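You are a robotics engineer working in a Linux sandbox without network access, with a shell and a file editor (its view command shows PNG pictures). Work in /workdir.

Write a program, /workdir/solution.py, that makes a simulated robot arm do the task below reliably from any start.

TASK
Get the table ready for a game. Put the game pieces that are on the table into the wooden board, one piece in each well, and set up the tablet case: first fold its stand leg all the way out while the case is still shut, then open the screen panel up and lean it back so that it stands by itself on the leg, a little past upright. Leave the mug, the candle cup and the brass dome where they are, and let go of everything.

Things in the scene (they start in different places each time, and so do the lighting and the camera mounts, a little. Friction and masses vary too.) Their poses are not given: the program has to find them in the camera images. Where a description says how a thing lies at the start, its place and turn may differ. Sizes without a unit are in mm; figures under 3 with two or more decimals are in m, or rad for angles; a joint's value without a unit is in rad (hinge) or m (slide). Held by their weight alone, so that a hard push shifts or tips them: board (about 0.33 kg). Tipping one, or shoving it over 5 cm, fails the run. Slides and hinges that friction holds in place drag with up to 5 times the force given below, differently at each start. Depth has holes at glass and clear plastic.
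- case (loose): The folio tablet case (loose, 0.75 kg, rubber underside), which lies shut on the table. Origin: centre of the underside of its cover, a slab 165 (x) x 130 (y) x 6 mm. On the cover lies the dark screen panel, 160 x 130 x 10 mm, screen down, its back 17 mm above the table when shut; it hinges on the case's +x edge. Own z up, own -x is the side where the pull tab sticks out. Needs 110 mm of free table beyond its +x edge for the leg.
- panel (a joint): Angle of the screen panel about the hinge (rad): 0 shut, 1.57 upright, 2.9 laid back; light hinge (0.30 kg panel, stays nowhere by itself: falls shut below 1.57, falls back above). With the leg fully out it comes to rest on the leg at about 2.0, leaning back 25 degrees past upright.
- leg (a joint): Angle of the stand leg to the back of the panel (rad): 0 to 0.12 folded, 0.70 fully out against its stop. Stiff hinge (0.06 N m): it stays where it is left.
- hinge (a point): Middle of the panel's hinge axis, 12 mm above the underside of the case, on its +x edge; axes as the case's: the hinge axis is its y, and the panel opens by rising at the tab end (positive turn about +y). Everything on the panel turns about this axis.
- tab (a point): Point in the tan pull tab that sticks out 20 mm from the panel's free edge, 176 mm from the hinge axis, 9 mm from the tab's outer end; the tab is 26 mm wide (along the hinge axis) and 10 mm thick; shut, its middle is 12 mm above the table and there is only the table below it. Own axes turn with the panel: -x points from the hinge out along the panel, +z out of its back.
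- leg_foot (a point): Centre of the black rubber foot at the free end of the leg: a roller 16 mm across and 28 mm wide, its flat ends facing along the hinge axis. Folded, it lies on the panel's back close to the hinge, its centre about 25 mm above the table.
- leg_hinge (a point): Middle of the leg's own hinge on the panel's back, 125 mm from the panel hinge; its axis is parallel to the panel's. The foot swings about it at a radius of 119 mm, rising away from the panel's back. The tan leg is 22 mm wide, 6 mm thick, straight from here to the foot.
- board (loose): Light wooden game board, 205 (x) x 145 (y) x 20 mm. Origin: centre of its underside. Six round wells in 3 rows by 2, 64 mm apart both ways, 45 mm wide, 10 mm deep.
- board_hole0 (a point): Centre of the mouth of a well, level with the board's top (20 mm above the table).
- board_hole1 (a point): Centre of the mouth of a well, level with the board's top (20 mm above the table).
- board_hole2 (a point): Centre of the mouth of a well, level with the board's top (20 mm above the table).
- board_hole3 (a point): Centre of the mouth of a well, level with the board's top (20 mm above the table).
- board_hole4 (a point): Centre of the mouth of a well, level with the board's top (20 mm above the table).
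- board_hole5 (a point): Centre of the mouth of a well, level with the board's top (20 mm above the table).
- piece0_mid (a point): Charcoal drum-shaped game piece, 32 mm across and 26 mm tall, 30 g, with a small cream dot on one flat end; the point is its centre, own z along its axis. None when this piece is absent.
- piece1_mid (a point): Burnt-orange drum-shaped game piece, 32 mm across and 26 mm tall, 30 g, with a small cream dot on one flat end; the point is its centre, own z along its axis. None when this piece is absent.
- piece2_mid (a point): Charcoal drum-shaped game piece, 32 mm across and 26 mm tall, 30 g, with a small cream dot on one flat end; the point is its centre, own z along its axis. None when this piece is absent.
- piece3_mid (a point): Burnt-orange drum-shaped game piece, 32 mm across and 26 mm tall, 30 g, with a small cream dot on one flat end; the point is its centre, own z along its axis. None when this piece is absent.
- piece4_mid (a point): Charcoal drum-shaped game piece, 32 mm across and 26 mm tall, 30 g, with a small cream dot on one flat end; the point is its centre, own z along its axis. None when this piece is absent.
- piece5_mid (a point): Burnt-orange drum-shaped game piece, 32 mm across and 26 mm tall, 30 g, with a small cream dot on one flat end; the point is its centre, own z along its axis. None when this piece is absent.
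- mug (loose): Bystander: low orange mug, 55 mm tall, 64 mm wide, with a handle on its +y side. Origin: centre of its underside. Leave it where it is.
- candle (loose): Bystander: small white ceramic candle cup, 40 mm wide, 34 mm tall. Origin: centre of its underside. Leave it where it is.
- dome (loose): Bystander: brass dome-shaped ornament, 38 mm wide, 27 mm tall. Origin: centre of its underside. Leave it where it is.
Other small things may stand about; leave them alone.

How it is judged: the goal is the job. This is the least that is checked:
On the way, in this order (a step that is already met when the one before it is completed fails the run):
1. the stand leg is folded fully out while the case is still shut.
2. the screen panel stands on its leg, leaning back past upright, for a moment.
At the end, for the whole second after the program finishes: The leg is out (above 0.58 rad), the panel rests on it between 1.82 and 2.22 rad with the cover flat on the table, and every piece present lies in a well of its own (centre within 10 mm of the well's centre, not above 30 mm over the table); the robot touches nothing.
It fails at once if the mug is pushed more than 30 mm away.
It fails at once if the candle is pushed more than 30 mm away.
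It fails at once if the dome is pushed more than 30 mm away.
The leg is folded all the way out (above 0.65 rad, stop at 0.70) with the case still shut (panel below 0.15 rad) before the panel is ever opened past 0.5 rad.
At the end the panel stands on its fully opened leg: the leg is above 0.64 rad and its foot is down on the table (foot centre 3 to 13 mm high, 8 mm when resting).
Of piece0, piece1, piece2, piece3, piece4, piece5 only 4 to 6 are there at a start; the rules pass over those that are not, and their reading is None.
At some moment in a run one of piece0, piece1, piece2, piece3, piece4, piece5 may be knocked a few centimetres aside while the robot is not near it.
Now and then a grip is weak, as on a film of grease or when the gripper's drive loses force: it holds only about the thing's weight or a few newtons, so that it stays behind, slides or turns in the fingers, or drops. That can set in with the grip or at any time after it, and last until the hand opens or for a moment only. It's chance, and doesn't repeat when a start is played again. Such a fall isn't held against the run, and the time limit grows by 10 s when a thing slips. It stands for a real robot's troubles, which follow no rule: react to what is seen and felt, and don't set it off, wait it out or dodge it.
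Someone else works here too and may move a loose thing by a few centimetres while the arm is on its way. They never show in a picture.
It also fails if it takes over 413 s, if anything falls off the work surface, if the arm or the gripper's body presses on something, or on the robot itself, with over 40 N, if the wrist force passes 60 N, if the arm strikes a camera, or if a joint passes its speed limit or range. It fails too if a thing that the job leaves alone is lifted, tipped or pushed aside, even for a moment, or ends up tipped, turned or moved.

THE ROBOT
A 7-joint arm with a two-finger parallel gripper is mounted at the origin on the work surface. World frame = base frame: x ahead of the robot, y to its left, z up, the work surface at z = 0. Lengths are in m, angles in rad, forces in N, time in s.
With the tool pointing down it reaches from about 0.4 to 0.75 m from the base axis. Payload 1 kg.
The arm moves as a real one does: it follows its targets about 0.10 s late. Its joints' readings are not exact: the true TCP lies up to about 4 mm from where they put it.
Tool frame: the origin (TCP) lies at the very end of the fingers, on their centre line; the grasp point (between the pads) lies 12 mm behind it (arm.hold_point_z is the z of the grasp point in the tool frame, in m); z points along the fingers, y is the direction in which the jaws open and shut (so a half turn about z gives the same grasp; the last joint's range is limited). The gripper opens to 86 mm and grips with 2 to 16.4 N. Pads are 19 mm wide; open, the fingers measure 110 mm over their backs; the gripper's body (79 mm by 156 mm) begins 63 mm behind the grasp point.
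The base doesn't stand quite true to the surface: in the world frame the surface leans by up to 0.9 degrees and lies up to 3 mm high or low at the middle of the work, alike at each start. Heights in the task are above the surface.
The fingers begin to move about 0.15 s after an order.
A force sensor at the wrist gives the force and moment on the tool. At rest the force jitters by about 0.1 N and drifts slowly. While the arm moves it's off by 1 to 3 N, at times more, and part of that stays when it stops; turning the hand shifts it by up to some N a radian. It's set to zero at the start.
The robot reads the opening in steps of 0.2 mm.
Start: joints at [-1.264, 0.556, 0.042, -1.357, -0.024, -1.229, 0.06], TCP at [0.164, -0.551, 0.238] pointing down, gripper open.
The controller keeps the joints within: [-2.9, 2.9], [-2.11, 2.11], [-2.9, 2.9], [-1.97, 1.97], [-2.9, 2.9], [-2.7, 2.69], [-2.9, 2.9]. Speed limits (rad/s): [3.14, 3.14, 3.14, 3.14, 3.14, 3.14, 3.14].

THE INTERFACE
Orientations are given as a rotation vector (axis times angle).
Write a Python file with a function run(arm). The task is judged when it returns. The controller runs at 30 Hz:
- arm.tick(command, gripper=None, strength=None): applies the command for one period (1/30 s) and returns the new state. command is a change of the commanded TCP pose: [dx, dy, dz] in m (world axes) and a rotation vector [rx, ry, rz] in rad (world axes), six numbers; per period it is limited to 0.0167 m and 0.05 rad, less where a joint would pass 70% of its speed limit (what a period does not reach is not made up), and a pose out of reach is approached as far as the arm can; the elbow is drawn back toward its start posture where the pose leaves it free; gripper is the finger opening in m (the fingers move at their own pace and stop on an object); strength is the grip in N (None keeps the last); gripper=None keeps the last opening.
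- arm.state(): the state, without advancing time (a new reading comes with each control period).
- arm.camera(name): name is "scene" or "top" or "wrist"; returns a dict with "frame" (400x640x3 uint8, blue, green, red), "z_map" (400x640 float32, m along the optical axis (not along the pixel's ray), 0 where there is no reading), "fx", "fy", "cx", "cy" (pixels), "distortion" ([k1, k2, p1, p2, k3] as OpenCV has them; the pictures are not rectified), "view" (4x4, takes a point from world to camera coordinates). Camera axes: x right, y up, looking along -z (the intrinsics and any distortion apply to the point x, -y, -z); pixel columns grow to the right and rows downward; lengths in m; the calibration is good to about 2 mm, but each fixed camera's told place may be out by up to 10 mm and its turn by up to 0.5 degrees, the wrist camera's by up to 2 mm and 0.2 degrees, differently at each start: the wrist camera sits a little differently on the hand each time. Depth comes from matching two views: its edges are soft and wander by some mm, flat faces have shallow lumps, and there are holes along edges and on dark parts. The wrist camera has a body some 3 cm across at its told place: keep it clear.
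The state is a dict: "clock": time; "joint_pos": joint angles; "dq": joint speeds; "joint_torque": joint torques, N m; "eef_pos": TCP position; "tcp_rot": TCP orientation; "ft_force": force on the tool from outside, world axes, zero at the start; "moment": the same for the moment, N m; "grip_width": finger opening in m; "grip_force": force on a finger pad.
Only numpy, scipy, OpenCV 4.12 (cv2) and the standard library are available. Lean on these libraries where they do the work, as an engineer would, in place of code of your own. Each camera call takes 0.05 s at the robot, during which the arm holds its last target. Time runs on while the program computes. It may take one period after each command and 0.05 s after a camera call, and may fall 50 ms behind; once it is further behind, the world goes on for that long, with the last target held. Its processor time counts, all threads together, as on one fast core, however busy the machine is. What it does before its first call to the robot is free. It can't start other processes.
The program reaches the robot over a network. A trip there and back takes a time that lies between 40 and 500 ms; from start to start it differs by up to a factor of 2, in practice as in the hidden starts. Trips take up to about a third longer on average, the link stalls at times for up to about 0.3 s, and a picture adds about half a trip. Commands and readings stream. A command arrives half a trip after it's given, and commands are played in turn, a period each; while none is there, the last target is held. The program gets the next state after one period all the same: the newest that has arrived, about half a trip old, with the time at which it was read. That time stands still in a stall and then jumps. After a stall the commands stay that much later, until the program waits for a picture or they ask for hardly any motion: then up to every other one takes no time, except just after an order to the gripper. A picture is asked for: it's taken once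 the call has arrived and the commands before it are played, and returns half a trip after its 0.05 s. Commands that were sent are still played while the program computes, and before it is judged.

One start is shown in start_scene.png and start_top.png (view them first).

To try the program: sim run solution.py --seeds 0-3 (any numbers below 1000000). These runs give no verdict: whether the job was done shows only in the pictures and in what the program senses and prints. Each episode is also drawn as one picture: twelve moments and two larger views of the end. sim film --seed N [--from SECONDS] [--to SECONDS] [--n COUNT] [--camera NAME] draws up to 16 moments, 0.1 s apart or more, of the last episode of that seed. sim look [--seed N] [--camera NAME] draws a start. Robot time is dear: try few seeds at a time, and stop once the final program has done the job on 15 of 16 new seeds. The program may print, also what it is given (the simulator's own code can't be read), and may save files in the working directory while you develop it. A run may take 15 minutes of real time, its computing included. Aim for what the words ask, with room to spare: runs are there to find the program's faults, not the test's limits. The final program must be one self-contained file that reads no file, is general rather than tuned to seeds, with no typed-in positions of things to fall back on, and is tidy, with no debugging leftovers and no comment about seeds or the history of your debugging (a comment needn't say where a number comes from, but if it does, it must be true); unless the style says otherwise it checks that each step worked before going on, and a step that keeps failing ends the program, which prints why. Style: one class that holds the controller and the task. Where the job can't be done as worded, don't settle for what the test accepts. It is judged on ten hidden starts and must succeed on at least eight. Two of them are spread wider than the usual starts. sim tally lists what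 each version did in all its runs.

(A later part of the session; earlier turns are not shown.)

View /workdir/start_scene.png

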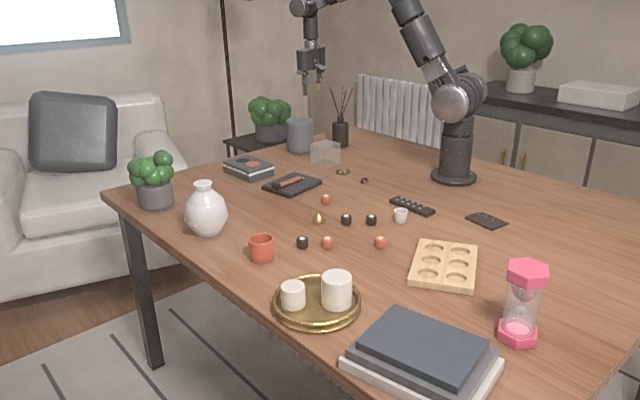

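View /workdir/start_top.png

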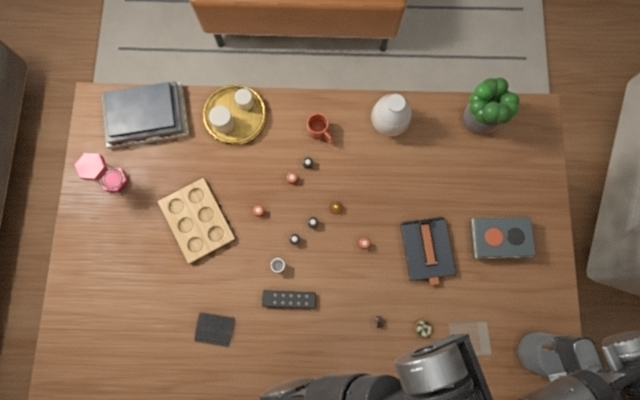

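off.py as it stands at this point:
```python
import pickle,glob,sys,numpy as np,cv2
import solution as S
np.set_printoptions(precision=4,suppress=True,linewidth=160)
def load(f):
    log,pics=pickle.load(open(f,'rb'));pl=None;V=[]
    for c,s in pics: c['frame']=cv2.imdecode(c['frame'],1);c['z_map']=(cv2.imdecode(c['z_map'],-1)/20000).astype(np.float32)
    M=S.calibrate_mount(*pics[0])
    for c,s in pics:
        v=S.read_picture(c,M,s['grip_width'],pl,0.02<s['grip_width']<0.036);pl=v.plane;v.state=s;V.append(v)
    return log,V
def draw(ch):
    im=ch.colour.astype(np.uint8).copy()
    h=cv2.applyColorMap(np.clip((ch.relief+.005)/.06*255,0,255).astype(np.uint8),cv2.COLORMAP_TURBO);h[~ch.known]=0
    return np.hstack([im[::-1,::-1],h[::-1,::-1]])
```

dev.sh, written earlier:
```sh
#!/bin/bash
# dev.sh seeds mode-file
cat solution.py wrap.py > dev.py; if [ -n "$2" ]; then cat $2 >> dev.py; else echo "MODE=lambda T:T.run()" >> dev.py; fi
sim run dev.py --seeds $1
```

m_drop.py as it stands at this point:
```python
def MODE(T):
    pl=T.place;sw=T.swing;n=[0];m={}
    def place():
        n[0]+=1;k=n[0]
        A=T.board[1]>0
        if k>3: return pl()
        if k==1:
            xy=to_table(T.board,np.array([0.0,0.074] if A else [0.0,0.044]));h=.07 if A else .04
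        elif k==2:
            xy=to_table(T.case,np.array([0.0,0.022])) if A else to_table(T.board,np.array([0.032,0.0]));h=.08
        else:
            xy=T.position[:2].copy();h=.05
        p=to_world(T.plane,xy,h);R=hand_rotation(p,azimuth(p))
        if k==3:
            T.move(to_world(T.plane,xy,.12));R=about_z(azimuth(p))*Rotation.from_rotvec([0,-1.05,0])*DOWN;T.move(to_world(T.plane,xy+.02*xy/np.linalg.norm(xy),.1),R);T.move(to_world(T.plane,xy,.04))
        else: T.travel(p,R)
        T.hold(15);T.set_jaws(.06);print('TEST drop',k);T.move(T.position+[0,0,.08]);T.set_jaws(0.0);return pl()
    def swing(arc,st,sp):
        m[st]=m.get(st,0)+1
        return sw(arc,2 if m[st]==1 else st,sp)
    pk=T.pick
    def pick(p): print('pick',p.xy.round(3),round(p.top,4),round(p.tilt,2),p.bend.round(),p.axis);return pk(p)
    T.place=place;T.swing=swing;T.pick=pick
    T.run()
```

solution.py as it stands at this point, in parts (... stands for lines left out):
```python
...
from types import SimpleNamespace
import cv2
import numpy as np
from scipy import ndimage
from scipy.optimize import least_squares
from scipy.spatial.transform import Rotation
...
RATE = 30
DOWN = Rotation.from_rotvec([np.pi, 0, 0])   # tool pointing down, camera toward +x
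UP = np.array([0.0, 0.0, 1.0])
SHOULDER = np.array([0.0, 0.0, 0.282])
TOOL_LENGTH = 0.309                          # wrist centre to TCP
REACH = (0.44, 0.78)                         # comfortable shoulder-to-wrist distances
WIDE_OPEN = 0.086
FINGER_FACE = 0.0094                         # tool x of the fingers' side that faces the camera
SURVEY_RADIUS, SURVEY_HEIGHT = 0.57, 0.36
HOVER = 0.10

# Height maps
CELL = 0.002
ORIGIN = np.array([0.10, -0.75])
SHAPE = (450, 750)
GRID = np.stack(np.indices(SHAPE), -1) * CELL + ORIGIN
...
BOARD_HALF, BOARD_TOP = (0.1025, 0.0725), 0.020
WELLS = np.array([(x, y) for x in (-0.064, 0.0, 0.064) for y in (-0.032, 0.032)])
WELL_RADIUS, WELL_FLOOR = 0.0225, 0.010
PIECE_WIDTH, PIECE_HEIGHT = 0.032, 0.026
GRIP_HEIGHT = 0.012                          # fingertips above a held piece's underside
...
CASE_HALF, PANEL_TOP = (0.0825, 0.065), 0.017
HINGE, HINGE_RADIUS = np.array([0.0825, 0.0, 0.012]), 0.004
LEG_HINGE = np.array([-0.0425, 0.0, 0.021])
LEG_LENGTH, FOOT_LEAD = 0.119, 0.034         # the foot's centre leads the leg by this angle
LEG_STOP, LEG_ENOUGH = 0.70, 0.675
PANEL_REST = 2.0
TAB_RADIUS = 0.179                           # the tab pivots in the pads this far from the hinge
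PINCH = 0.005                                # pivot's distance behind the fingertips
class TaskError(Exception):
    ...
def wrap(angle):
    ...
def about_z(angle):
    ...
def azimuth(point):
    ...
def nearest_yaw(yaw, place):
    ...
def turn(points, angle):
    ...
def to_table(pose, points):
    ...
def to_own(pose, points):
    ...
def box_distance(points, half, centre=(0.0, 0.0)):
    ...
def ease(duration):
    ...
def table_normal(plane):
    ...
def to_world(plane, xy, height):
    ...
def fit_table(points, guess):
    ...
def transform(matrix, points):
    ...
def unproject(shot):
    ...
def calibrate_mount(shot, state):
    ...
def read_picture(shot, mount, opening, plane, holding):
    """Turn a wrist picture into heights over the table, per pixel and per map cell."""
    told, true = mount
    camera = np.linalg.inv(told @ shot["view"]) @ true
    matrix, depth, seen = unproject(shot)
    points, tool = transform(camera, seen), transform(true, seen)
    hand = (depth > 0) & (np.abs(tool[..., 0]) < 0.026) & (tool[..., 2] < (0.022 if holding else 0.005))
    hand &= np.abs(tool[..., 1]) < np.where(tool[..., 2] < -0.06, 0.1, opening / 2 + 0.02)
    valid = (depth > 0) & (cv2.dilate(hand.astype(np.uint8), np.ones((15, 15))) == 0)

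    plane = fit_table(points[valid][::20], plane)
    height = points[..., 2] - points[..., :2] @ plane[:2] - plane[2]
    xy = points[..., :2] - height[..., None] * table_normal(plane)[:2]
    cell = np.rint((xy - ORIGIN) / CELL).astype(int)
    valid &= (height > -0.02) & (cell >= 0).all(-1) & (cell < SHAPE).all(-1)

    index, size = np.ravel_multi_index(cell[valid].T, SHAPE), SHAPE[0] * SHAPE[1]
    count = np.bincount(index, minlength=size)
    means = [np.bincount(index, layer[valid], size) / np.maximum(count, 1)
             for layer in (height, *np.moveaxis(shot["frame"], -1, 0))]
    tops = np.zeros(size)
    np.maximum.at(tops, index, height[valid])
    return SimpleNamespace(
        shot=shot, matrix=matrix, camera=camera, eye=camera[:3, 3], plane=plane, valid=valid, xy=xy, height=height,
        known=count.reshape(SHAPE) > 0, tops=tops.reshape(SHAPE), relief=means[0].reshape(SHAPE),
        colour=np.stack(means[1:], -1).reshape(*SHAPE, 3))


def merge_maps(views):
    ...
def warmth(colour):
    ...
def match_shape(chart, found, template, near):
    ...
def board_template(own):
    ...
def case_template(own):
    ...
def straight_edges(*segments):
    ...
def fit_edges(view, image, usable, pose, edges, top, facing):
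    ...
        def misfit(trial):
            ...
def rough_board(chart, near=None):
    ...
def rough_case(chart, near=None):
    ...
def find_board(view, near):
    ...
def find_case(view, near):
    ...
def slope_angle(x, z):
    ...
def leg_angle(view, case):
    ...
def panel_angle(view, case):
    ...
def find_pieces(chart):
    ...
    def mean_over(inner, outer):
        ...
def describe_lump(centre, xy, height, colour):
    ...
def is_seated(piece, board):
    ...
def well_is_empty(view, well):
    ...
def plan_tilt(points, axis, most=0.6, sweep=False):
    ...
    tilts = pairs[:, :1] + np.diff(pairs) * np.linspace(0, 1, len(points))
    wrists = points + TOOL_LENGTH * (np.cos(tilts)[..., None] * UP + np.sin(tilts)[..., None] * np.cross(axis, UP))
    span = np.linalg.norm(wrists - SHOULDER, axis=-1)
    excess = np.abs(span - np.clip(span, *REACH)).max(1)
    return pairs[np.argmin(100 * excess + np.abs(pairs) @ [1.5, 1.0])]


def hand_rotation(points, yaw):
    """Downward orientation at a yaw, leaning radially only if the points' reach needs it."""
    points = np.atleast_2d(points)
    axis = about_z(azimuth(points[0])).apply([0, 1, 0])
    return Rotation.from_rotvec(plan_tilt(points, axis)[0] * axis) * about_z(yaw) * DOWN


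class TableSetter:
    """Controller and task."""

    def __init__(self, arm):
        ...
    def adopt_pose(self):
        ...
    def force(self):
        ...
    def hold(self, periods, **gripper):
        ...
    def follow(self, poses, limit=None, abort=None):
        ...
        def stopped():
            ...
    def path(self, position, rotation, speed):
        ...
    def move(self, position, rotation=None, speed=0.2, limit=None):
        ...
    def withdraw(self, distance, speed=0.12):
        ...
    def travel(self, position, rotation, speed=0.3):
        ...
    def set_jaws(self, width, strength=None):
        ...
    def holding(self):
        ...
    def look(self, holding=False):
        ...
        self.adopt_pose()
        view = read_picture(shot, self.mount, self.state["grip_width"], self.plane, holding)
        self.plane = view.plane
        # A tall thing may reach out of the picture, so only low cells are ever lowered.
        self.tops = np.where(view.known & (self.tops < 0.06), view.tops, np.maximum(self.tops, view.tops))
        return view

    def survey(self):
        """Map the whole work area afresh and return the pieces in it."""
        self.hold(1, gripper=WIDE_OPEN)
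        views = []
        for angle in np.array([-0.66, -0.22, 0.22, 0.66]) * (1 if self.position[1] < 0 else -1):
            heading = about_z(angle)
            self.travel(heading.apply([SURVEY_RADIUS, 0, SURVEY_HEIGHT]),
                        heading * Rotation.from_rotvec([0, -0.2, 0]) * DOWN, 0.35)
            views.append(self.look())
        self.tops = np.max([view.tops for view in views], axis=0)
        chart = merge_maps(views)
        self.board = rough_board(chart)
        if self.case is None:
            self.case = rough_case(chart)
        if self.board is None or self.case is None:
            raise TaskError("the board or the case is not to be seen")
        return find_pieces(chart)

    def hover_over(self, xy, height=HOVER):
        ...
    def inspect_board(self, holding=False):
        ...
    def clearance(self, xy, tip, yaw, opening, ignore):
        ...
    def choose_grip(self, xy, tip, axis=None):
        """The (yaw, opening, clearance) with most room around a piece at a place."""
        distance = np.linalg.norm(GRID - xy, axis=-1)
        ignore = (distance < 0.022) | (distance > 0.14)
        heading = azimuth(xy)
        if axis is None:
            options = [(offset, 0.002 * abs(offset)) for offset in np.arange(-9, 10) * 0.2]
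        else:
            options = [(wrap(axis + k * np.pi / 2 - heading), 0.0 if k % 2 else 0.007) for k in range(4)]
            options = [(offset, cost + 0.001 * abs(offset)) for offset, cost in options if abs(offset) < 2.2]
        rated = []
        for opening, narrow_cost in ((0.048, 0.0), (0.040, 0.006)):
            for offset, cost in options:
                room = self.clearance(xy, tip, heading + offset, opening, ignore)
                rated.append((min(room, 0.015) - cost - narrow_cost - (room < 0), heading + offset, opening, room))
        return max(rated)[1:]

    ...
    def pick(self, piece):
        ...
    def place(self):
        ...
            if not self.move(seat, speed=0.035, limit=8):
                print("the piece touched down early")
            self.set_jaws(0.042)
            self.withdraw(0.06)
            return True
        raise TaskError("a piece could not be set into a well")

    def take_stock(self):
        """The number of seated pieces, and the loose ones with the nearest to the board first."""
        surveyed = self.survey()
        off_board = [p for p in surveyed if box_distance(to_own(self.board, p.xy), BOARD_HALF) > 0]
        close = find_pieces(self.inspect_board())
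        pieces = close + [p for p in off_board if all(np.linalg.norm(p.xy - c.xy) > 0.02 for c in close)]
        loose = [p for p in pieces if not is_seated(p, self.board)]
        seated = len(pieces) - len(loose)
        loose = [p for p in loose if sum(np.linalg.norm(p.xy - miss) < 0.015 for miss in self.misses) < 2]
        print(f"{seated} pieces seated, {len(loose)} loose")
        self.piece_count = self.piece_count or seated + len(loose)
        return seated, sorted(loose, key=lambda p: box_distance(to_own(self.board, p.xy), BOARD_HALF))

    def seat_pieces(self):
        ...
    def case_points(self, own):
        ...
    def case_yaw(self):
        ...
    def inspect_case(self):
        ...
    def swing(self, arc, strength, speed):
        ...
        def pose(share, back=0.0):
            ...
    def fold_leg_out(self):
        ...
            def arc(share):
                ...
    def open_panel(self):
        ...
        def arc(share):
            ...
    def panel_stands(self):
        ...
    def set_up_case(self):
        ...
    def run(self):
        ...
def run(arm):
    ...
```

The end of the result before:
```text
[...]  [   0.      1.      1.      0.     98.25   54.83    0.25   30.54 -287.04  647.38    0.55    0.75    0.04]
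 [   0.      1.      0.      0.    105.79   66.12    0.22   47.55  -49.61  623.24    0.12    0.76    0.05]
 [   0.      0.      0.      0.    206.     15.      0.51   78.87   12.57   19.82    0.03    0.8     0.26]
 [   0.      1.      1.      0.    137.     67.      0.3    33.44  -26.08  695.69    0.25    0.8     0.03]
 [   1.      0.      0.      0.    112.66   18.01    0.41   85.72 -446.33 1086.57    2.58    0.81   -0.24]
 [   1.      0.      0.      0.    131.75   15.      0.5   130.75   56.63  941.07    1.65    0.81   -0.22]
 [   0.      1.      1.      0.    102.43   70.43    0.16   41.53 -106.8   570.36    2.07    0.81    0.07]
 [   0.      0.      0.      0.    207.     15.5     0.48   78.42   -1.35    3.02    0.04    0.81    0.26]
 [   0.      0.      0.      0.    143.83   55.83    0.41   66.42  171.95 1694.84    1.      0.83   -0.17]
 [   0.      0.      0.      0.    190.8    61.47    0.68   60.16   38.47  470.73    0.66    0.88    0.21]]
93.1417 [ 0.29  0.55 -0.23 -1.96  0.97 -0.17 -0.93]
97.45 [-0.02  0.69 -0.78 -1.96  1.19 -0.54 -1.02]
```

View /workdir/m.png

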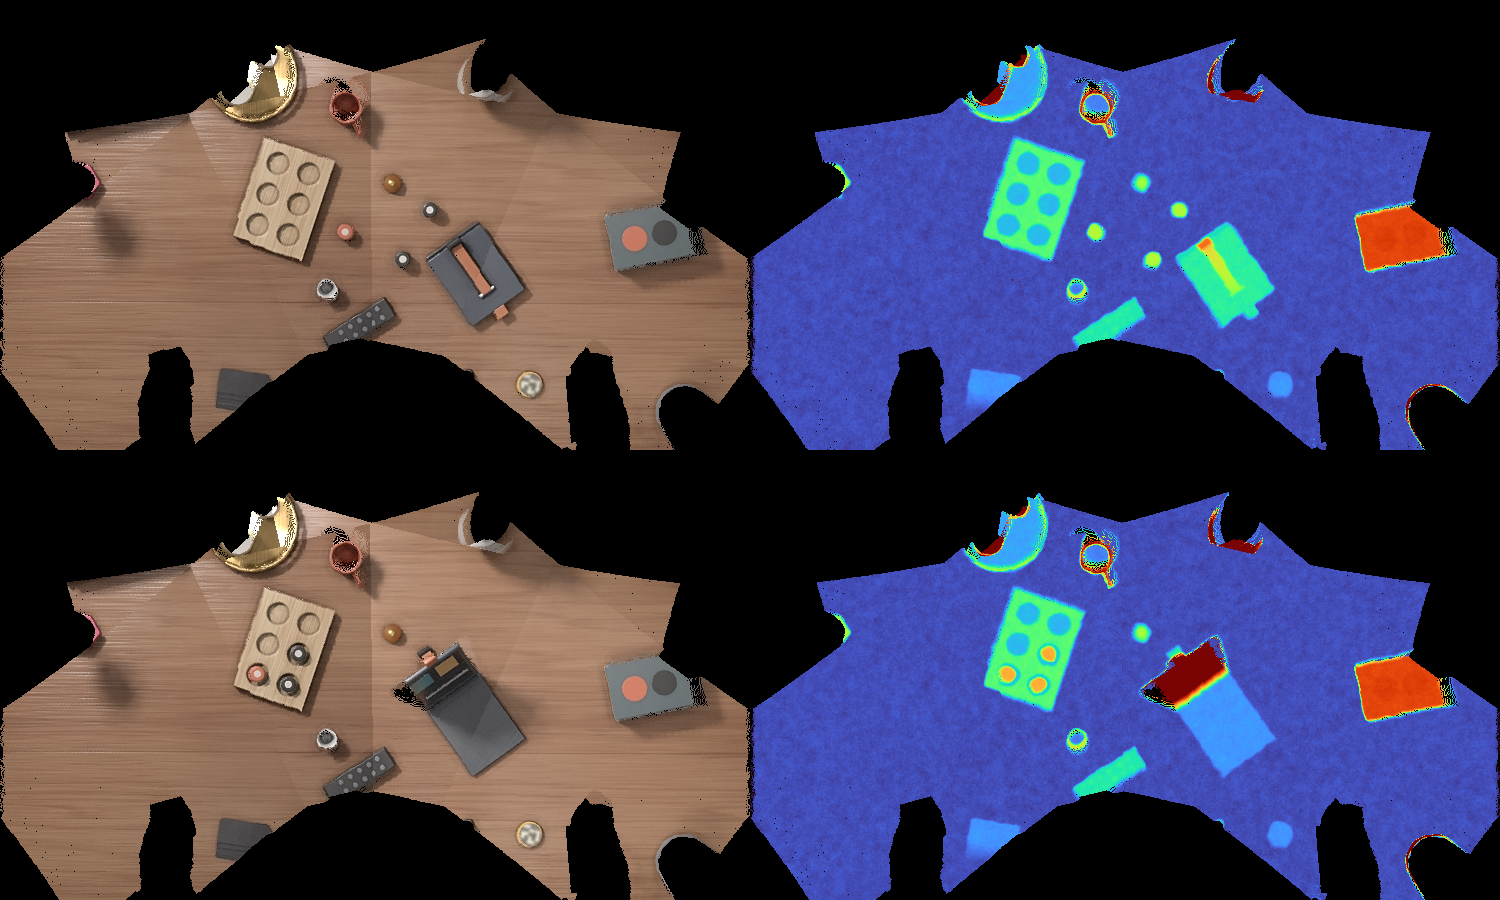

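```bash
cd /workdir; sim film --seed 5 --from 60 --to 70 --n 12 --camera top
```

View /workdir/pics/film_19_5.png

```text
picture: /workdir/pics/part_2_5.png
```

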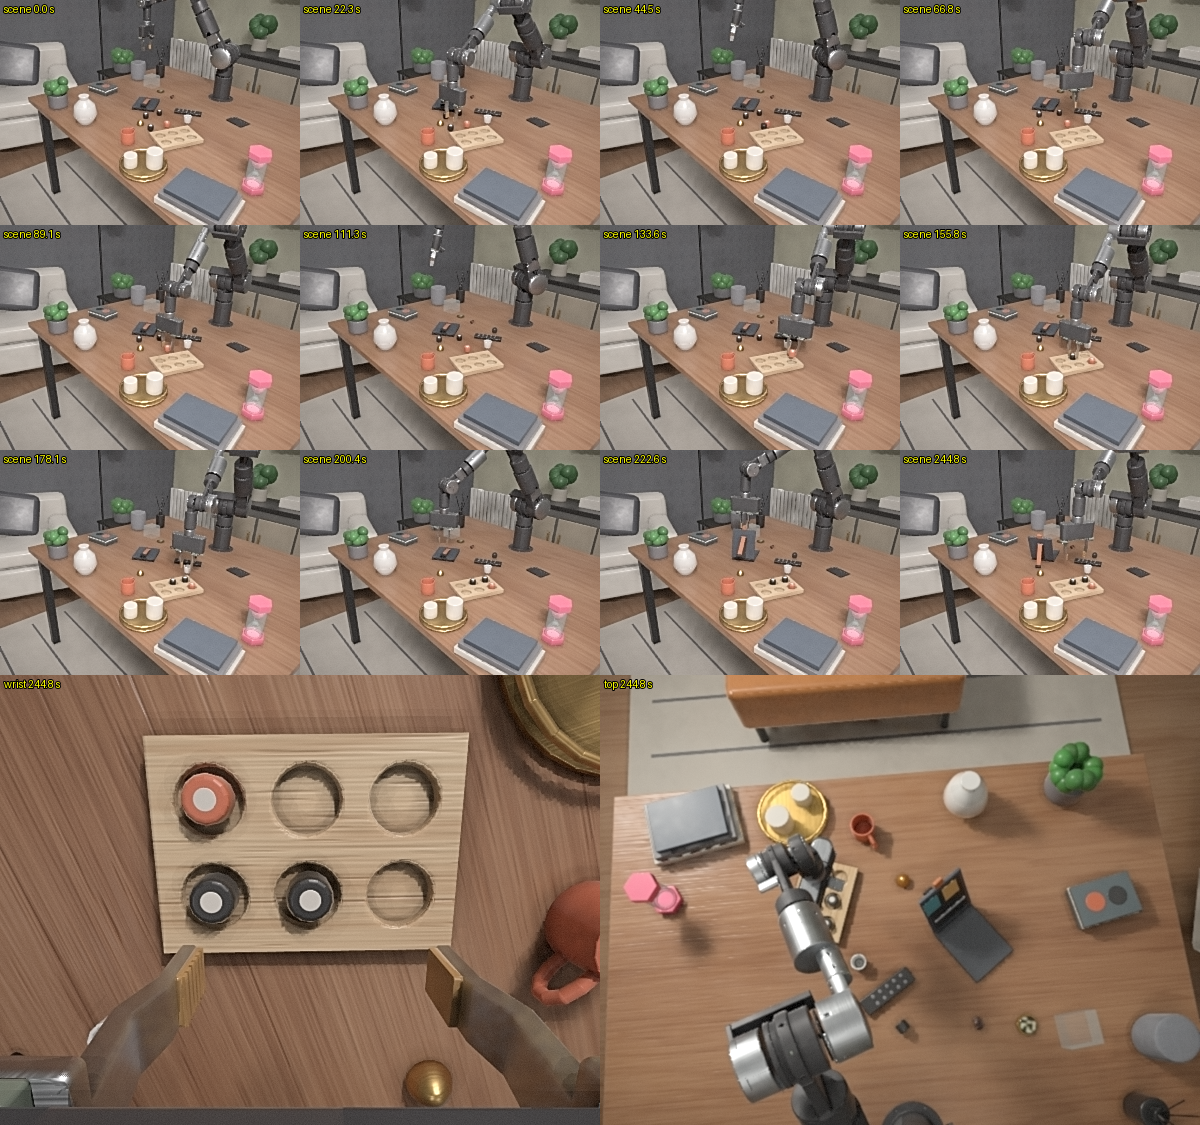

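```bash
cd /workdir; python3 - <<'E'
s=open('solution.py').read()
def rep(a,b):
    global s
    assert s.count(a)==1,(s.count(a),a)
    s=s.replace(a,b)
rep("SURVEY_RADIUS, SURVEY_HEIGHT = 0.57, 0.36\n",'''SURVEY_HEIGHT = 0.36
OUTER_VIEWS = [(0.57, angle, 0.2) for angle in (-0.66, -0.22, 0.22, 0.66)]   # radius, azimuth, lean
INNER_VIEWS = [(0.42, angle, 0.0) for angle in (0.5, -0.5)]
''')
a=s.index('    def survey(');b=s.index('        self.tops = np.max([view')
s=s[:a]+'''    def survey(self, near_base):
        """Map the work area afresh and return the pieces in it."""
        self.hold(1, gripper=WIDE_OPEN)
        side = 1 if self.position[1] < 0 else -1
        views = []
        for radius, angle, lean in OUTER_VIEWS + (INNER_VIEWS if near_base else []):
            heading = about_z(side * angle)
            self.travel(heading.apply([radius, 0, SURVEY_HEIGHT]),
                        heading * Rotation.from_rotvec([0, -lean, 0]) * DOWN, 0.35)
            views.append(self.look())
'''+s[b:]
rep("def take_stock(self):","def take_stock(self, near_base=False):")
rep("surveyed = self.survey()","surveyed = self.survey(near_base)")
rep('''        self.piece_count = self.piece_count or seated + len(loose)
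''','''        self.piece_count = self.piece_count or seated + len(loose)
        if seated + len(loose) < self.piece_count and not near_base:
            return self.take_stock(near_base=True)
''')
rep('''def hand_rotation(points, yaw):
    """Downward orientation at a yaw, leaning radially only if the points' reach needs it."""
    points = np.atleast_2d(points)
    axis = about_z(azimuth(points[0])).apply([0, 1, 0])
    return Rotation.from_rotvec(plan_tilt(points, axis)[0] * axis) * about_z(yaw) * DOWN
''','''def radial_lean(points):
    """The lean toward or away from the base that brings the points into reach; mostly none."""
    points = np.atleast_2d(points)
    axis = about_z(azimuth(points[0])).apply([0, 1, 0])
    return Rotation.from_rotvec(plan_tilt(points, axis)[0] * axis)


def hand_rotation(points, yaw):
    return radial_lean(points) * about_z(yaw) * DOWN
''')
rep('''        rated = []
''','''        lean = radial_lean(np.r_[xy, tip]).magnitude()
        rated = []
''')
rep('''                room = self.clearance(xy, tip, heading + offset, opening, ignore)
                rated.append((min(room, 0.015) - cost - narrow_cost - (room < 0), heading + offset, opening, room))
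''','''                dip = abs(np.sin(lean) * np.sin(offset)) * (opening / 2 + 0.008)   # of the lower finger
                room = self.clearance(xy, tip, heading + offset, opening, ignore)
                merit = min(room, 0.015) - cost - narrow_cost - 2 * dip - (room < 0)
                rated.append((merit, heading + offset, opening, room))
''')
open('solution.py','w').write(s)
s=open('m_drop.py').read()
rep("if k>3: return pl()","if k>2: return pl()")
rep("return sw(arc,2 if m[st]==1 else st,sp)","return sw((lambda u:arc(u*.6)) if m[st]==1 and st==16 else arc,st,sp)")
open('m_drop.py','w').write(s)
E
mv data/r_* old/; time ./dev.sh 5 m_drop.py
```

```text
seed 5: ran (273.32 s, 18.75 s of it while the program computed)
  peaks (forces smoothed over 0.04 s; joint_speed as a share of its limit): {'wrist_N': 7.55, 'joint_speed': 0.35}; upsets: ['piece4 knocked at 50.3 s']
  printed:
    [14.7 p5] 0 pieces seated, 4 loose
    [14.7 p5] pick [0.631 0.038] 0.0264 0.01 [ 9. 20.] None
    [17.4 p6] no room for the fingers at [0.631 0.039]
    [17.4 p6] pick [0.544 0.062] 0.0267 0.02 [12. 18.] None
    [30.4 p8] TEST drop 1
    [33.6 p9] the piece slipped out of the fingers
    [49.5 p14] 0 pieces seated, 4 loose
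    [49.5 p14] pick [0.631 0.038] 0.0264 0.03 [12. 20.] None
    [65.7 p16] TEST drop 2
    [70.6 p17] the piece slipped out of the fingers
    [85.5 p22] 0 pieces seated, 3 loose
    [104.1 p29] 0 pieces seated, 4 loose
    [104.1 p29] pick [0.565 0.057] 0.0262 0.03 [ 1. 13.] None
    [124.7 p33] pick [ 0.479 -0.057] 0.0267 0.03 [11. 23.] None
    [148.0 p37] pick [ 0.579 -0.11 ] 0.0263 0.02 [6. 9.] None
    [168.2 p41] pick [ 0.299 -0.052] 0.0317 0.03 [21. 98.] -2.5877013958101953
    [205.2 p50] 4 pieces seated, 0 loose
    [208.7 p51] leg at 0.073 rad
    [221.3 p53] leg at 0.692 rad
    [221.3 p53] case [ 0.451 -0.202  0.61 ] landing room 0.036 tab room 0.065
    [238.3 p56] leg at 0.694 rad
    [238.3 p56] case [ 0.448 -0.205  0.611] landing room 0.04 tab room 0.065
    [256.7 p58] panel at 2.003 rad
    [269.8 p63] 4 pieces seated, 0 loose
    [269.8 p63] done
    [269.8 p63] /workdir/data/r_1799221411_964.pk
seed 5 drawn, picture: /workdir/pics/film_20_5.png
1 run

real	3m42.959s
user	0m0.032s
sys	0m0.010s
```

```bash
cd /workdir; cat > a13.py <<'E'
from off import *
log,V=load('data/r_1799221411_964.pk')
T=S.TableSetter.__new__(S.TableSetter);T.tops=np.max([v.tops for v in V[1:5]],0)
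xy=np.array([.631,.039]);i,j=np.rint((xy-S.ORIGIN)/S.CELL).astype(int);w=np.s_[i-60:i+60,j-60:j+60]
f=lambda t:cv2.resize(cv2.applyColorMap(np.clip(t[w]/.12*255,0,255).astype(np.uint8),cv2.COLORMAP_TURBO)[::-1,::-1],None,fx=3,fy=3,interpolation=0)
ims=[f(T.tops)]
for v in V[5:7]:
    T.tops=np.where(v.known&(T.tops<.06),v.tops,np.maximum(T.tops,v.tops));ims.append(f(T.tops));print(T.choose_grip(xy,.012),T.tops[w].max())
    k=v.valid&(v.height>.06)&(np.linalg.norm(v.xy-xy,axis=-1)<.12);print(np.argwhere(k)[:10],v.height[k][:10],k.sum())
for n,v in enumerate(V):
    k=v.valid&(v.height>.062)&(v.xy[...,0]<.72)&(v.xy[...,0]>.35)&(abs(v.xy[...,1])<.3)
    if k.any() and n<50:print(n,k.sum(),np.argwhere(k)[:3].tolist(),v.height[k].max().round(3),v.state['grip_width'])
cv2.imwrite('m.png',np.vstack([np.hstack(ims),np.hstack([V[6].shot['frame'],np.zeros((400,440,3),np.uint8)])]))
E
python3 a13.py
```

View /workdir/m.png

```text
(np.float64(1.8617281342301042), 0.048, np.float64(-0.027270415958390685)) 0.11445543920421775
[[395 504]
 [396 501]
 [396 502]
 [396 503]] [0.0603 0.0934 0.1144 0.1145] 4
(np.float64(1.8617281342301042), 0.048, np.float64(-0.027270415958390685)) 0.11445543920421775
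[] [] 0
2 2 [[398, 498], [399, 498]] 0.306 0.085478
3 5 [[395, 510], [395, 511], [395, 512]] 0.178 0.085478
5 3 [[396, 501], [396, 502], [396, 503]] 0.114 0.085478
9 30 [[397, 118], [397, 119], [397, 120]] 0.203 0.000474
25 13 [[396, 501], [397, 500], [397, 512]] 0.388 0.085478
```

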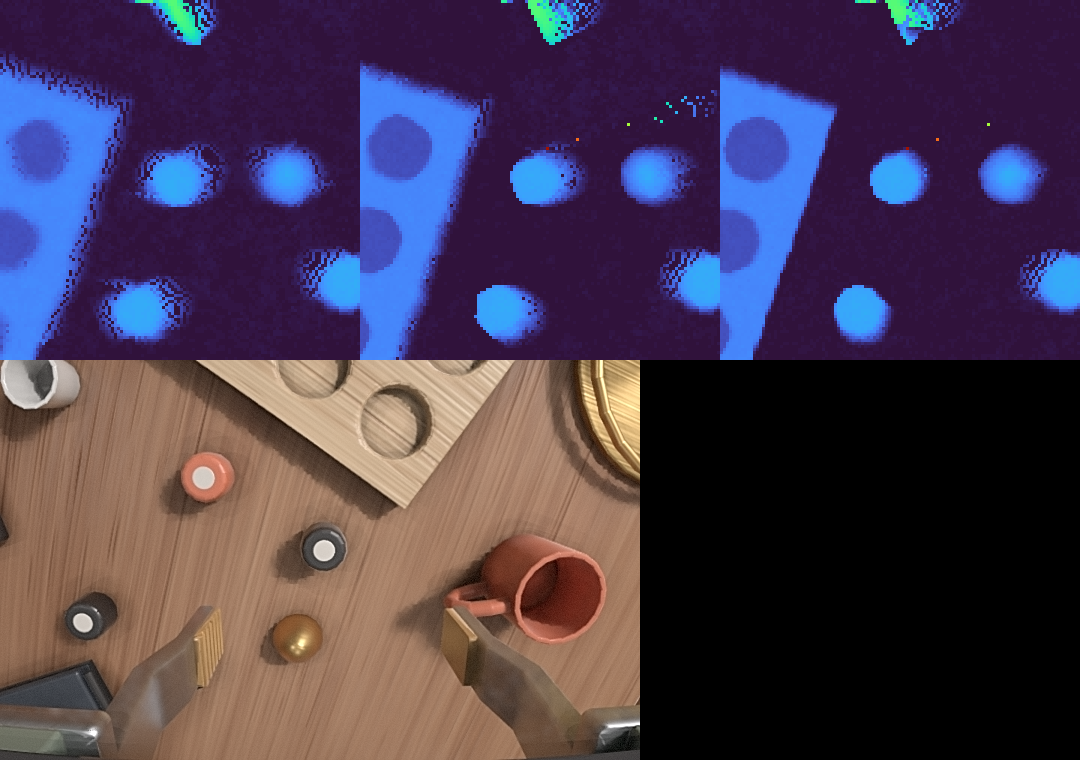

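```bash
cd /workdir; python3 - <<'E'
s=open('solution.py').read()
def rep(a,b):
    global s
    assert s.count(a)==1,(s.count(a),a)
    s=s.replace(a,b)
a=s.index('    hand = (depth > 0)');b=s.index('\n    plane = fit_table(points[valid]')
s=s[:a]+'''    x, y, z = np.abs(tool[..., 0]), np.abs(tool[..., 1]), tool[..., 2]
    fingers = (x < 0.026) & (y < opening / 2 + 0.02) & (z < (0.022 if holding else 0.005))
    hand = (depth > 0) & (fingers | (x < 0.05) & (y < 0.11) & (z < -0.06))
    valid = (depth > 0) & (cv2.dilate(hand.astype(np.uint8), np.ones((15, 15))) == 0)
    valid[-8:] = False                       # the hand's body borders on the picture here
'''+s[b:]
rep('''    np.maximum.at(tops, index, height[valid])
''','''    np.maximum.at(tops, index, height[valid])
    tops = tops.reshape(SHAPE)
    tops = np.minimum(tops, ndimage.rank_filter(tops, -3, size=3))   # lone specks are not obstacles
''')
rep("tops=tops.reshape(SHAPE), relief","tops=tops, relief")
open('solution.py','w').write(s)
E
python3 a13.py
cat > a14.py <<'E'
from off import *
for f in glob.glob('old/r_17992205*')+glob.glob('old/r_17992211*'):
    log,V=load(f);out=[]
    for n,v in enumerate(V[1:-12]):
        k=(v.tops>.062)&(S.GRID[...,0]<.7)&(S.GRID[...,0]>.3)&(abs(S.GRID[...,1])<.4)
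        if k.any():out.append((n,int(k.sum()),float(v.tops[k].max().round(3))))
    print(f,out)
E
python3 a14.py
```

```bash
cd /workdir; sed -n '/^class TableSetter/,$p' solution.py
```

```text
(np.float64(-1.138271865769896), 0.048, np.float64(0.005157819887782272)) 0.05008851943972467
[] [] 0
(np.float64(0.06172813423010407), 0.048, np.float64(0.020468163074788773)) 0.0540368144494312
[] [] 0
old/r_1799220586_485.pk []
old/r_1799220548_189.pk []
old/r_1799220553_369.pk []
old/r_1799220591_78.pk []
old/r_1799221105_964.pk []
old/r_1799221139_189.pk []
```

```text
class TableSetter:
    """Controller and task."""

    def __init__(self, arm):
        self.arm = arm
        shot = arm.camera("wrist")
        self.state = arm.state()
        self.mount = calibrate_mount(shot, self.state)
        self.plane = self.board = self.case = None
        self.tops = np.zeros(SHAPE)          # obstacle heights
        self.piece_count = 0
        self.misses = []                     # places where a close look found no piece after all
        self.adopt_pose()

    # Motion

    def adopt_pose(self):
        self.position = np.array(self.state["eef_pos"])
        self.rotation = Rotation.from_rotvec(self.state["tcp_rot"])

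    def force(self):
        return np.array(self.state["ft_force"])

    def hold(self, periods, **gripper):
        for _ in range(periods):
            self.state = self.arm.tick(np.zeros(6), **gripper)

    def follow(self, poses, limit=None, abort=None):
        """Stream poses. With a force limit, also wait for arrival; False if stopped early."""
        before = self.force()

        def stopped():
            pressed = limit is not None and np.linalg.norm(self.force() - before) > limit
            return pressed or (abort is not None and abort())

        for position, rotation in poses:
            step = np.r_[position - self.position, (rotation * self.rotation.inv()).as_rotvec()]
            self.state = self.arm.tick(step)
            self.position, self.rotation = position, rotation
            if stopped():
                return False
        if limit is not None:
            calm = 0
            for _ in range(45):
                self.hold(1)
                if stopped():
                    return False
                near = np.linalg.norm(self.state["eef_pos"] - self.position) < 0.003
                calm = calm + 1 if near and np.abs(self.state["dq"]).max() < 0.05 else 0
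                if calm > 5:
                    break
        return True

    def path(self, position, rotation, speed):
        """Poses that swing about the base and keep the last joint clear of its limits."""
        ends = []
        for p, r in ((self.position, self.rotation), (position, rotation)):
            twist = (about_z(-azimuth(p)) * r * DOWN.inv()).as_rotvec()
            ends.append(np.r_[np.hypot(p[0], p[1]), azimuth(p), p[2], twist])
        change = ends[1] - ends[0]
        duration = 1.6 * max(np.linalg.norm(position - self.position) / speed,
                             (np.linalg.norm(change[3:]) + abs(change[1])) / 1.3, 0.25)
        for share in ease(duration):
            radius, angle, z, *twist = ends[0] + share * change
            yield (np.array([radius * np.cos(angle), radius * np.sin(angle), z]),
                   about_z(angle) * Rotation.from_rotvec(twist) * DOWN)

    def move(self, position, rotation=None, speed=0.2, limit=None):
        return self.follow(list(self.path(position, self.rotation if rotation is None else rotation, speed)), limit)

    def withdraw(self, distance, speed=0.12):
        self.move(self.position - self.rotation.apply([0, 0, distance]), speed=speed)

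    def travel(self, position, rotation, speed=0.3):
        """Go to a pose, rising first as far as the things along the way require."""
        route = np.array([p[:2] for p, _ in self.path(position, rotation, 0.5)])
        tall = self.tops > 0.02
        gap = np.linalg.norm(GRID[tall][::3, None] - route[::2], axis=-1).min(1)
        needed = self.tops[tall][::3] + np.where(gap < 0.07, 0.04, np.where(gap < 0.11, -0.04, -1.0))
        level = max(needed.max(initial=0.0), HOVER - 0.01)
        if self.position[2] < level - 0.005:
            self.move(np.r_[self.position[:2], level])
        self.move(np.r_[position[:2], max(position[2], level)], rotation, speed)
        if position[2] < level:
            self.move(position)

    def set_jaws(self, width, strength=None):
        """Open or close the gripper, wait until it has stopped, and return the opening."""
        start = last = self.state["grip_width"]
        since = self.state["clock"]
        self.hold(1, gripper=width, strength=strength)
        for _ in range(75):
            self.hold(1)
            now = self.state["grip_width"]
            if abs(now - last) > 0.0003:
                last, since = now, self.state["clock"]
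            if abs(now - width) < 0.0015 or (abs(now - start) > 0.002 and self.state["clock"] - since > 0.25):
                break
        return self.state["grip_width"]

    def holding(self):
        return self.state["grip_width"] > 0.02

    # Seeing

    def look(self, holding=False):
        self.hold(12)
        shot = self.arm.camera("wrist")
        self.state = self.arm.state()
        self.adopt_pose()
        view = read_picture(shot, self.mount, self.state["grip_width"], self.plane, holding)
        self.plane = view.plane
        # A tall thing may reach out of the picture, so only low cells are ever lowered.
        self.tops = np.where(view.known & (self.tops < 0.06), view.tops, np.maximum(self.tops, view.tops))
        return view

    def survey(self, near_base):
        """Map the work area afresh and return the pieces in it."""
        self.hold(1, gripper=WIDE_OPEN)
        side = 1 if self.position[1] < 0 else -1
        views = []
        for radius, angle, lean in OUTER_VIEWS + (INNER_VIEWS if near_base else []):
            heading = about_z(side * angle)
            self.travel(heading.apply([radius, 0, SURVEY_HEIGHT]),
                        heading * Rotation.from_rotvec([0, -lean, 0]) * DOWN, 0.35)
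            views.append(self.look())
        self.tops = np.max([view.tops for view in views], axis=0)
        chart = merge_maps(views)
        self.board = rough_board(chart)
        if self.case is None:
            self.case = rough_case(chart)
        if self.board is None or self.case is None:
            raise TaskError("the board or the case is not to be seen")
        return find_pieces(chart)

    def hover_over(self, xy, height=HOVER):
        """A point over a place, at least `height` up and above whatever stands near the fingers."""
        near = np.linalg.norm(GRID - xy, axis=-1) < 0.075
        return to_world(self.plane, xy, max(height, self.tops[near].max(initial=0.0) + 0.03))

    def inspect_board(self, holding=False):
        """Locate the board exactly from above and return the view."""
        for height in (0.15, 0.20, 0.26):
            yaw = nearest_yaw(self.board[2] + np.pi / 2, self.board)
            # The hand stays back a little, so that a held piece hides no well.
            position = self.hover_over(self.board[:2] - turn([0.03, 0.0], yaw), height)
            self.travel(position, hand_rotation(position, yaw), 0.2 if holding else 0.3)
            view = self.look(holding)
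            board = find_board(view, self.board)
            if board is not None:
                self.board = board
                return view
        raise TaskError("the board could not be located")

    def clearance(self, xy, tip, yaw, opening, ignore):
        """Room around the fingers and the hand when the fingertips are at height `tip`."""
        near = (self.tops > tip - 0.002) & ~ignore
        own, above = to_own(np.r_[xy, yaw], GRID[near]), self.tops[near] - tip
        half = np.c_[np.full(len(own), 0.01), opening / 2 + np.where(above < 0.022, 0.008, 0.014)]
        body = box_distance(own[above > 0.065], (0.063, 0.08), (0.023, 0.0))
        return min(box_distance(own, half).min(initial=1.0), body.min(initial=1.0))

    def choose_grip(self, xy, tip, axis=None):
        """The (yaw, opening, clearance) with most room around a piece at a place."""
        distance = np.linalg.norm(GRID - xy, axis=-1)
        ignore = (distance < 0.022) | (distance > 0.14)
        heading = azimuth(xy)
        if axis is None:
            options = [(offset, 0.002 * abs(offset)) for offset in np.arange(-9, 10) * 0.2]
        else:
            options = [(wrap(axis + k * np.pi / 2 - heading), 0.0 if k % 2 else 0.007) for k in range(4)]
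            options = [(offset, cost + 0.001 * abs(offset)) for offset, cost in options if abs(offset) < 2.2]
        lean = radial_lean(np.r_[xy, tip]).magnitude()
        rated = []
        for opening, narrow_cost in ((0.048, 0.0), (0.040, 0.006)):
            for offset, cost in options:
                dip = abs(np.sin(lean) * np.sin(offset)) * (opening / 2 + 0.008)   # of the lower finger
                room = self.clearance(xy, tip, heading + offset, opening, ignore)
                merit = min(room, 0.015) - cost - narrow_cost - 2 * dip - (room < 0)
                rated.append((merit, heading + offset, opening, room))
        return max(rated)[1:]

    # Pieces

    def pick(self, piece):
        """Grip a piece and lift it. Each look must confirm the last before the hand goes lower."""
        low = False
        for attempt in range(6):
            tip = piece.top - (PIECE_HEIGHT if piece.axis is None else PIECE_WIDTH + 0.001) + GRIP_HEIGHT
            if box_distance(to_own(self.board, piece.xy), BOARD_HALF) < 0:
                tip = max(tip, BOARD_TOP + 0.0045)
            yaw, opening, room = self.choose_grip(piece.xy, tip, piece.axis)
            grasp, hover = to_world(self.plane, piece.xy, tip), self.hover_over(piece.xy)
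            rotation = hand_rotation([grasp, hover], yaw)
            above = grasp - rotation.apply([0, 0, 0.035])
            if attempt and room < 0:
                print("no room for the fingers at", piece.xy.round(3))
                return False
            if low and np.linalg.norm(above - self.position) < 0.006:
                break
            if attempt == 0 or np.linalg.norm((above - self.position)[:2]) > 0.04 or low:
                self.hold(1, gripper=WIDE_OPEN)
                self.travel(hover, rotation)
                low = False
            else:
                self.hold(1, gripper=opening)
                self.move(hover, rotation)
                self.move(above, speed=0.12)
                low = True
            seen = find_pieces(self.look())
            seen = [p for p in seen if np.linalg.norm(p.xy - piece.xy) < 0.1 and not is_seated(p, self.board)]
            if not seen:
                print("no loose piece near", piece.xy.round(3))
                self.misses.append(piece.xy)
                return False
            piece = min(seen, key=lambda p, last=piece: np.linalg.norm(p.xy - last.xy))
        else:
            return False

        self.hold(1, gripper=opening)
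        self.move(above, rotation, speed=0.05)
        if not self.move(grasp, speed=0.04, limit=7):
            print("the fingers met something on the way to a piece")
            self.withdraw(0.04)
            return False
        if not 0.022 < self.set_jaws(0.0, 12) < 0.0365:
            print("what the fingers closed on is not a piece")
            self.set_jaws(opening)
            self.withdraw(0.05)
            return False
        self.move(hover, speed=0.12)
        return True

    def place(self):
        """Set the held piece down in an empty well."""
        for _ in range(3):
            view = self.inspect_board(holding=True)
            if not self.holding():
                print("the piece slipped out of the fingers")
                return False
            tip = WELL_FLOOR + GRIP_HEIGHT + 0.002
            wells = to_table(self.board, WELLS)
            empty = [i for i, well in enumerate(wells) if well_is_empty(view, well)]
            if not empty:
                continue
            grips = {i: self.choose_grip(wells[i], tip + 0.002) for i in empty}
            index = max(empty, key=lambda i: (min(grips[i][2], 0.005), -abs(np.linalg.norm(wells[i]) - 0.6)))
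            seat, hover = to_world(self.plane, wells[index], tip), self.hover_over(wells[index])
            rotation = hand_rotation([seat, hover], grips[index][0])
            self.travel(hover, rotation, 0.2)
            self.move(seat - rotation.apply([0, 0, 0.04]), speed=0.12)

            board = find_board(self.look(holding=True), self.board)
            if board is None:
                continue
            self.board, well = board, to_table(board, WELLS[index])
            if np.linalg.norm(well - wells[index]) > 0.008 or not self.holding():
                continue
            seat = to_world(self.plane, well, tip)
            self.move(seat - rotation.apply([0, 0, 0.03]), rotation, speed=0.06)
            if not self.move(seat, speed=0.035, limit=8):
                print("the piece touched down early")
            self.set_jaws(0.042)
            self.withdraw(0.06)
            return True
        raise TaskError("a piece could not be set into a well")

    def take_stock(self, near_base=False):
        """The number of seated pieces, and the loose ones with the nearest to the board first."""
        surveyed = self.survey(near_base)
        off_board = [p for p in surveyed if box_distance(to_own(self.board, p.xy), BOARD_HALF) > 0]
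        close = find_pieces(self.inspect_board())
        pieces = close + [p for p in off_board if all(np.linalg.norm(p.xy - c.xy) > 0.02 for c in close)]
        loose = [p for p in pieces if not is_seated(p, self.board)]
        seated = len(pieces) - len(loose)
        loose = [p for p in loose if sum(np.linalg.norm(p.xy - miss) < 0.015 for miss in self.misses) < 2]
        print(f"{seated} pieces seated, {len(loose)} loose")
        self.piece_count = self.piece_count or seated + len(loose)
        if seated + len(loose) < self.piece_count and not near_base:
            return self.take_stock(near_base=True)
        return seated, sorted(loose, key=lambda p: box_distance(to_own(self.board, p.xy), BOARD_HALF))

    def seat_pieces(self):
        """Seat pieces until a fresh survey shows no loose one; return how many are in wells."""
        for _ in range(7):
            seated, loose = self.take_stock()
            if not loose:
                return seated
            for piece in loose:
                if self.pick(piece) and not self.place():
                    break
        raise TaskError("some pieces are still not in a well")

    # Case

    def case_points(self, own):
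        own = np.asarray(own)
        return to_world(self.plane, to_table(self.case, own[..., :2]), own[..., 2])

    def case_yaw(self):
        """Hand yaw that puts the jaws along the hinge axis."""
        return nearest_yaw(self.case[2], self.case)

    def inspect_case(self):
        """Locate the shut case exactly from above and return its leg's angle."""
        self.hold(1, gripper=WIDE_OPEN)
        for height in (0.17, 0.22, 0.28):
            position = to_world(self.plane, self.case[:2], height)
            self.travel(position, hand_rotation(position, self.case_yaw()))
            view = self.look()
            case = find_case(view, self.case)
            if case is not None:
                self.case = case
                angle = leg_angle(view, case)
                if angle is not None:
                    return angle
        raise TaskError("the shut case could not be located")

    def swing(self, arc, strength, speed):
        """Pinch the case at the start of an arc in its own frame, carry that point along, let go."""
        yaw, planned = self.case_yaw(), self.case
        shares = np.linspace(0, 1, 15)
        axis = about_z(self.case[2]).apply([0, 1, 0])
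        tilts = plan_tilt(self.case_points(arc(shares)), axis, most=0.25, sweep=True)

        def pose(share, back=0.0):
            tilt = Rotation.from_rotvec(np.interp(share, [0, 1], tilts) * axis)
            rotation = about_z(self.case[2] - planned[2]) * tilt * about_z(yaw) * DOWN
            return self.case_points(arc(share)) + rotation.apply([0, 0, PINCH - back]), rotation

        self.hold(1, gripper=0.0)            # shut fingers hide none of the panel's edges
        for back in (0.08, 0.12):
            self.travel(*pose(0.0, back))
            case = find_case(self.look(), self.case)
            if case is not None:
                break
        else:
            return False
        self.case = case
        if np.linalg.norm(pose(0.0, back)[0] - self.position) > 0.01:
            print("the case has moved")
            return False
        self.set_jaws(0.042)
        self.move(*pose(0.0, 0.025), speed=0.08)
        done = self.move(*pose(0.0), speed=0.025, limit=7)
        if done:
            done = 0.023 < self.set_jaws(0.0, strength) < 0.031
        if done:
            length = np.linalg.norm(np.diff(arc(shares), axis=0), axis=1).sum()
            poses = [pose(share) for share in ease(1.6 * length / speed)]
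            done = self.follow(poses, limit=25, abort=lambda: not self.holding())
        self.set_jaws(0.046)
        self.withdraw(0.06)
        return done

    def fold_leg_out(self):
        for attempt in range(6):
            start = self.inspect_case()
            print(f"leg at {start:.3f} rad")
            if start > LEG_ENOUGH:
                return
            end = LEG_STOP + 0.035 + 0.005 * attempt

            def arc(share):
                angle = FOOT_LEAD + max(start, 0.0) + share * (end - max(start, 0.0))
                return LEG_HINGE + LEG_LENGTH * np.stack([np.cos(angle), 0 * angle, np.sin(angle)], -1)

            if not self.swing(arc, 12, 0.05):
                print("the pull on the leg was cut short")
        raise TaskError("the leg does not fold out")

    def open_panel(self):
        """Swing the panel onto its leg; True if it is then seen standing there."""
        def arc(share):
            angle = share * (PANEL_REST - 0.015)
            return HINGE + TAB_RADIUS * np.stack([-np.cos(angle), 0 * angle, np.sin(angle)], -1)

        if not self.swing(arc, 16, 0.08):
            print("the pull on the tab was cut short")
        return self.panel_stands()

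    def panel_stands(self):
        """True if the panel leans at the angle that a fully opened leg gives, False if it is shut."""
        self.hold(1, gripper=WIDE_OPEN)
        position = self.case_points([0.05, 0.0, 0.27])
        self.move(np.r_[self.position[:2], max(self.position[2], 0.25)])
        self.move(position, hand_rotation(position, self.case_yaw()))
        angle = panel_angle(self.look(), self.case)
        if angle is None:
            return False
        print(f"panel at {angle:.3f} rad")
        if abs(angle - PANEL_REST) > 0.08:
            raise TaskError("the panel is open but does not rest on the fully opened leg")
        return True

    def set_up_case(self):
        for _ in range(5):
            self.fold_leg_out()
            if self.open_panel():
                return
        raise TaskError("the panel does not stay open")

    def run(self):
        self.move(np.r_[self.position[:2], SURVEY_HEIGHT])
        # Pieces go first: they may lie where the leg lands, and the raised panel is in the way.
        self.seat_pieces()
        self.set_up_case()
        if self.seat_pieces() < self.piece_count:
            raise TaskError("a piece that was on the table can no longer be found")


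def run(arm):
    setter = TableSetter(arm)
    try:
        setter.run()
        print("done")
    except TaskError as error:
        print("giving up:", error)
```

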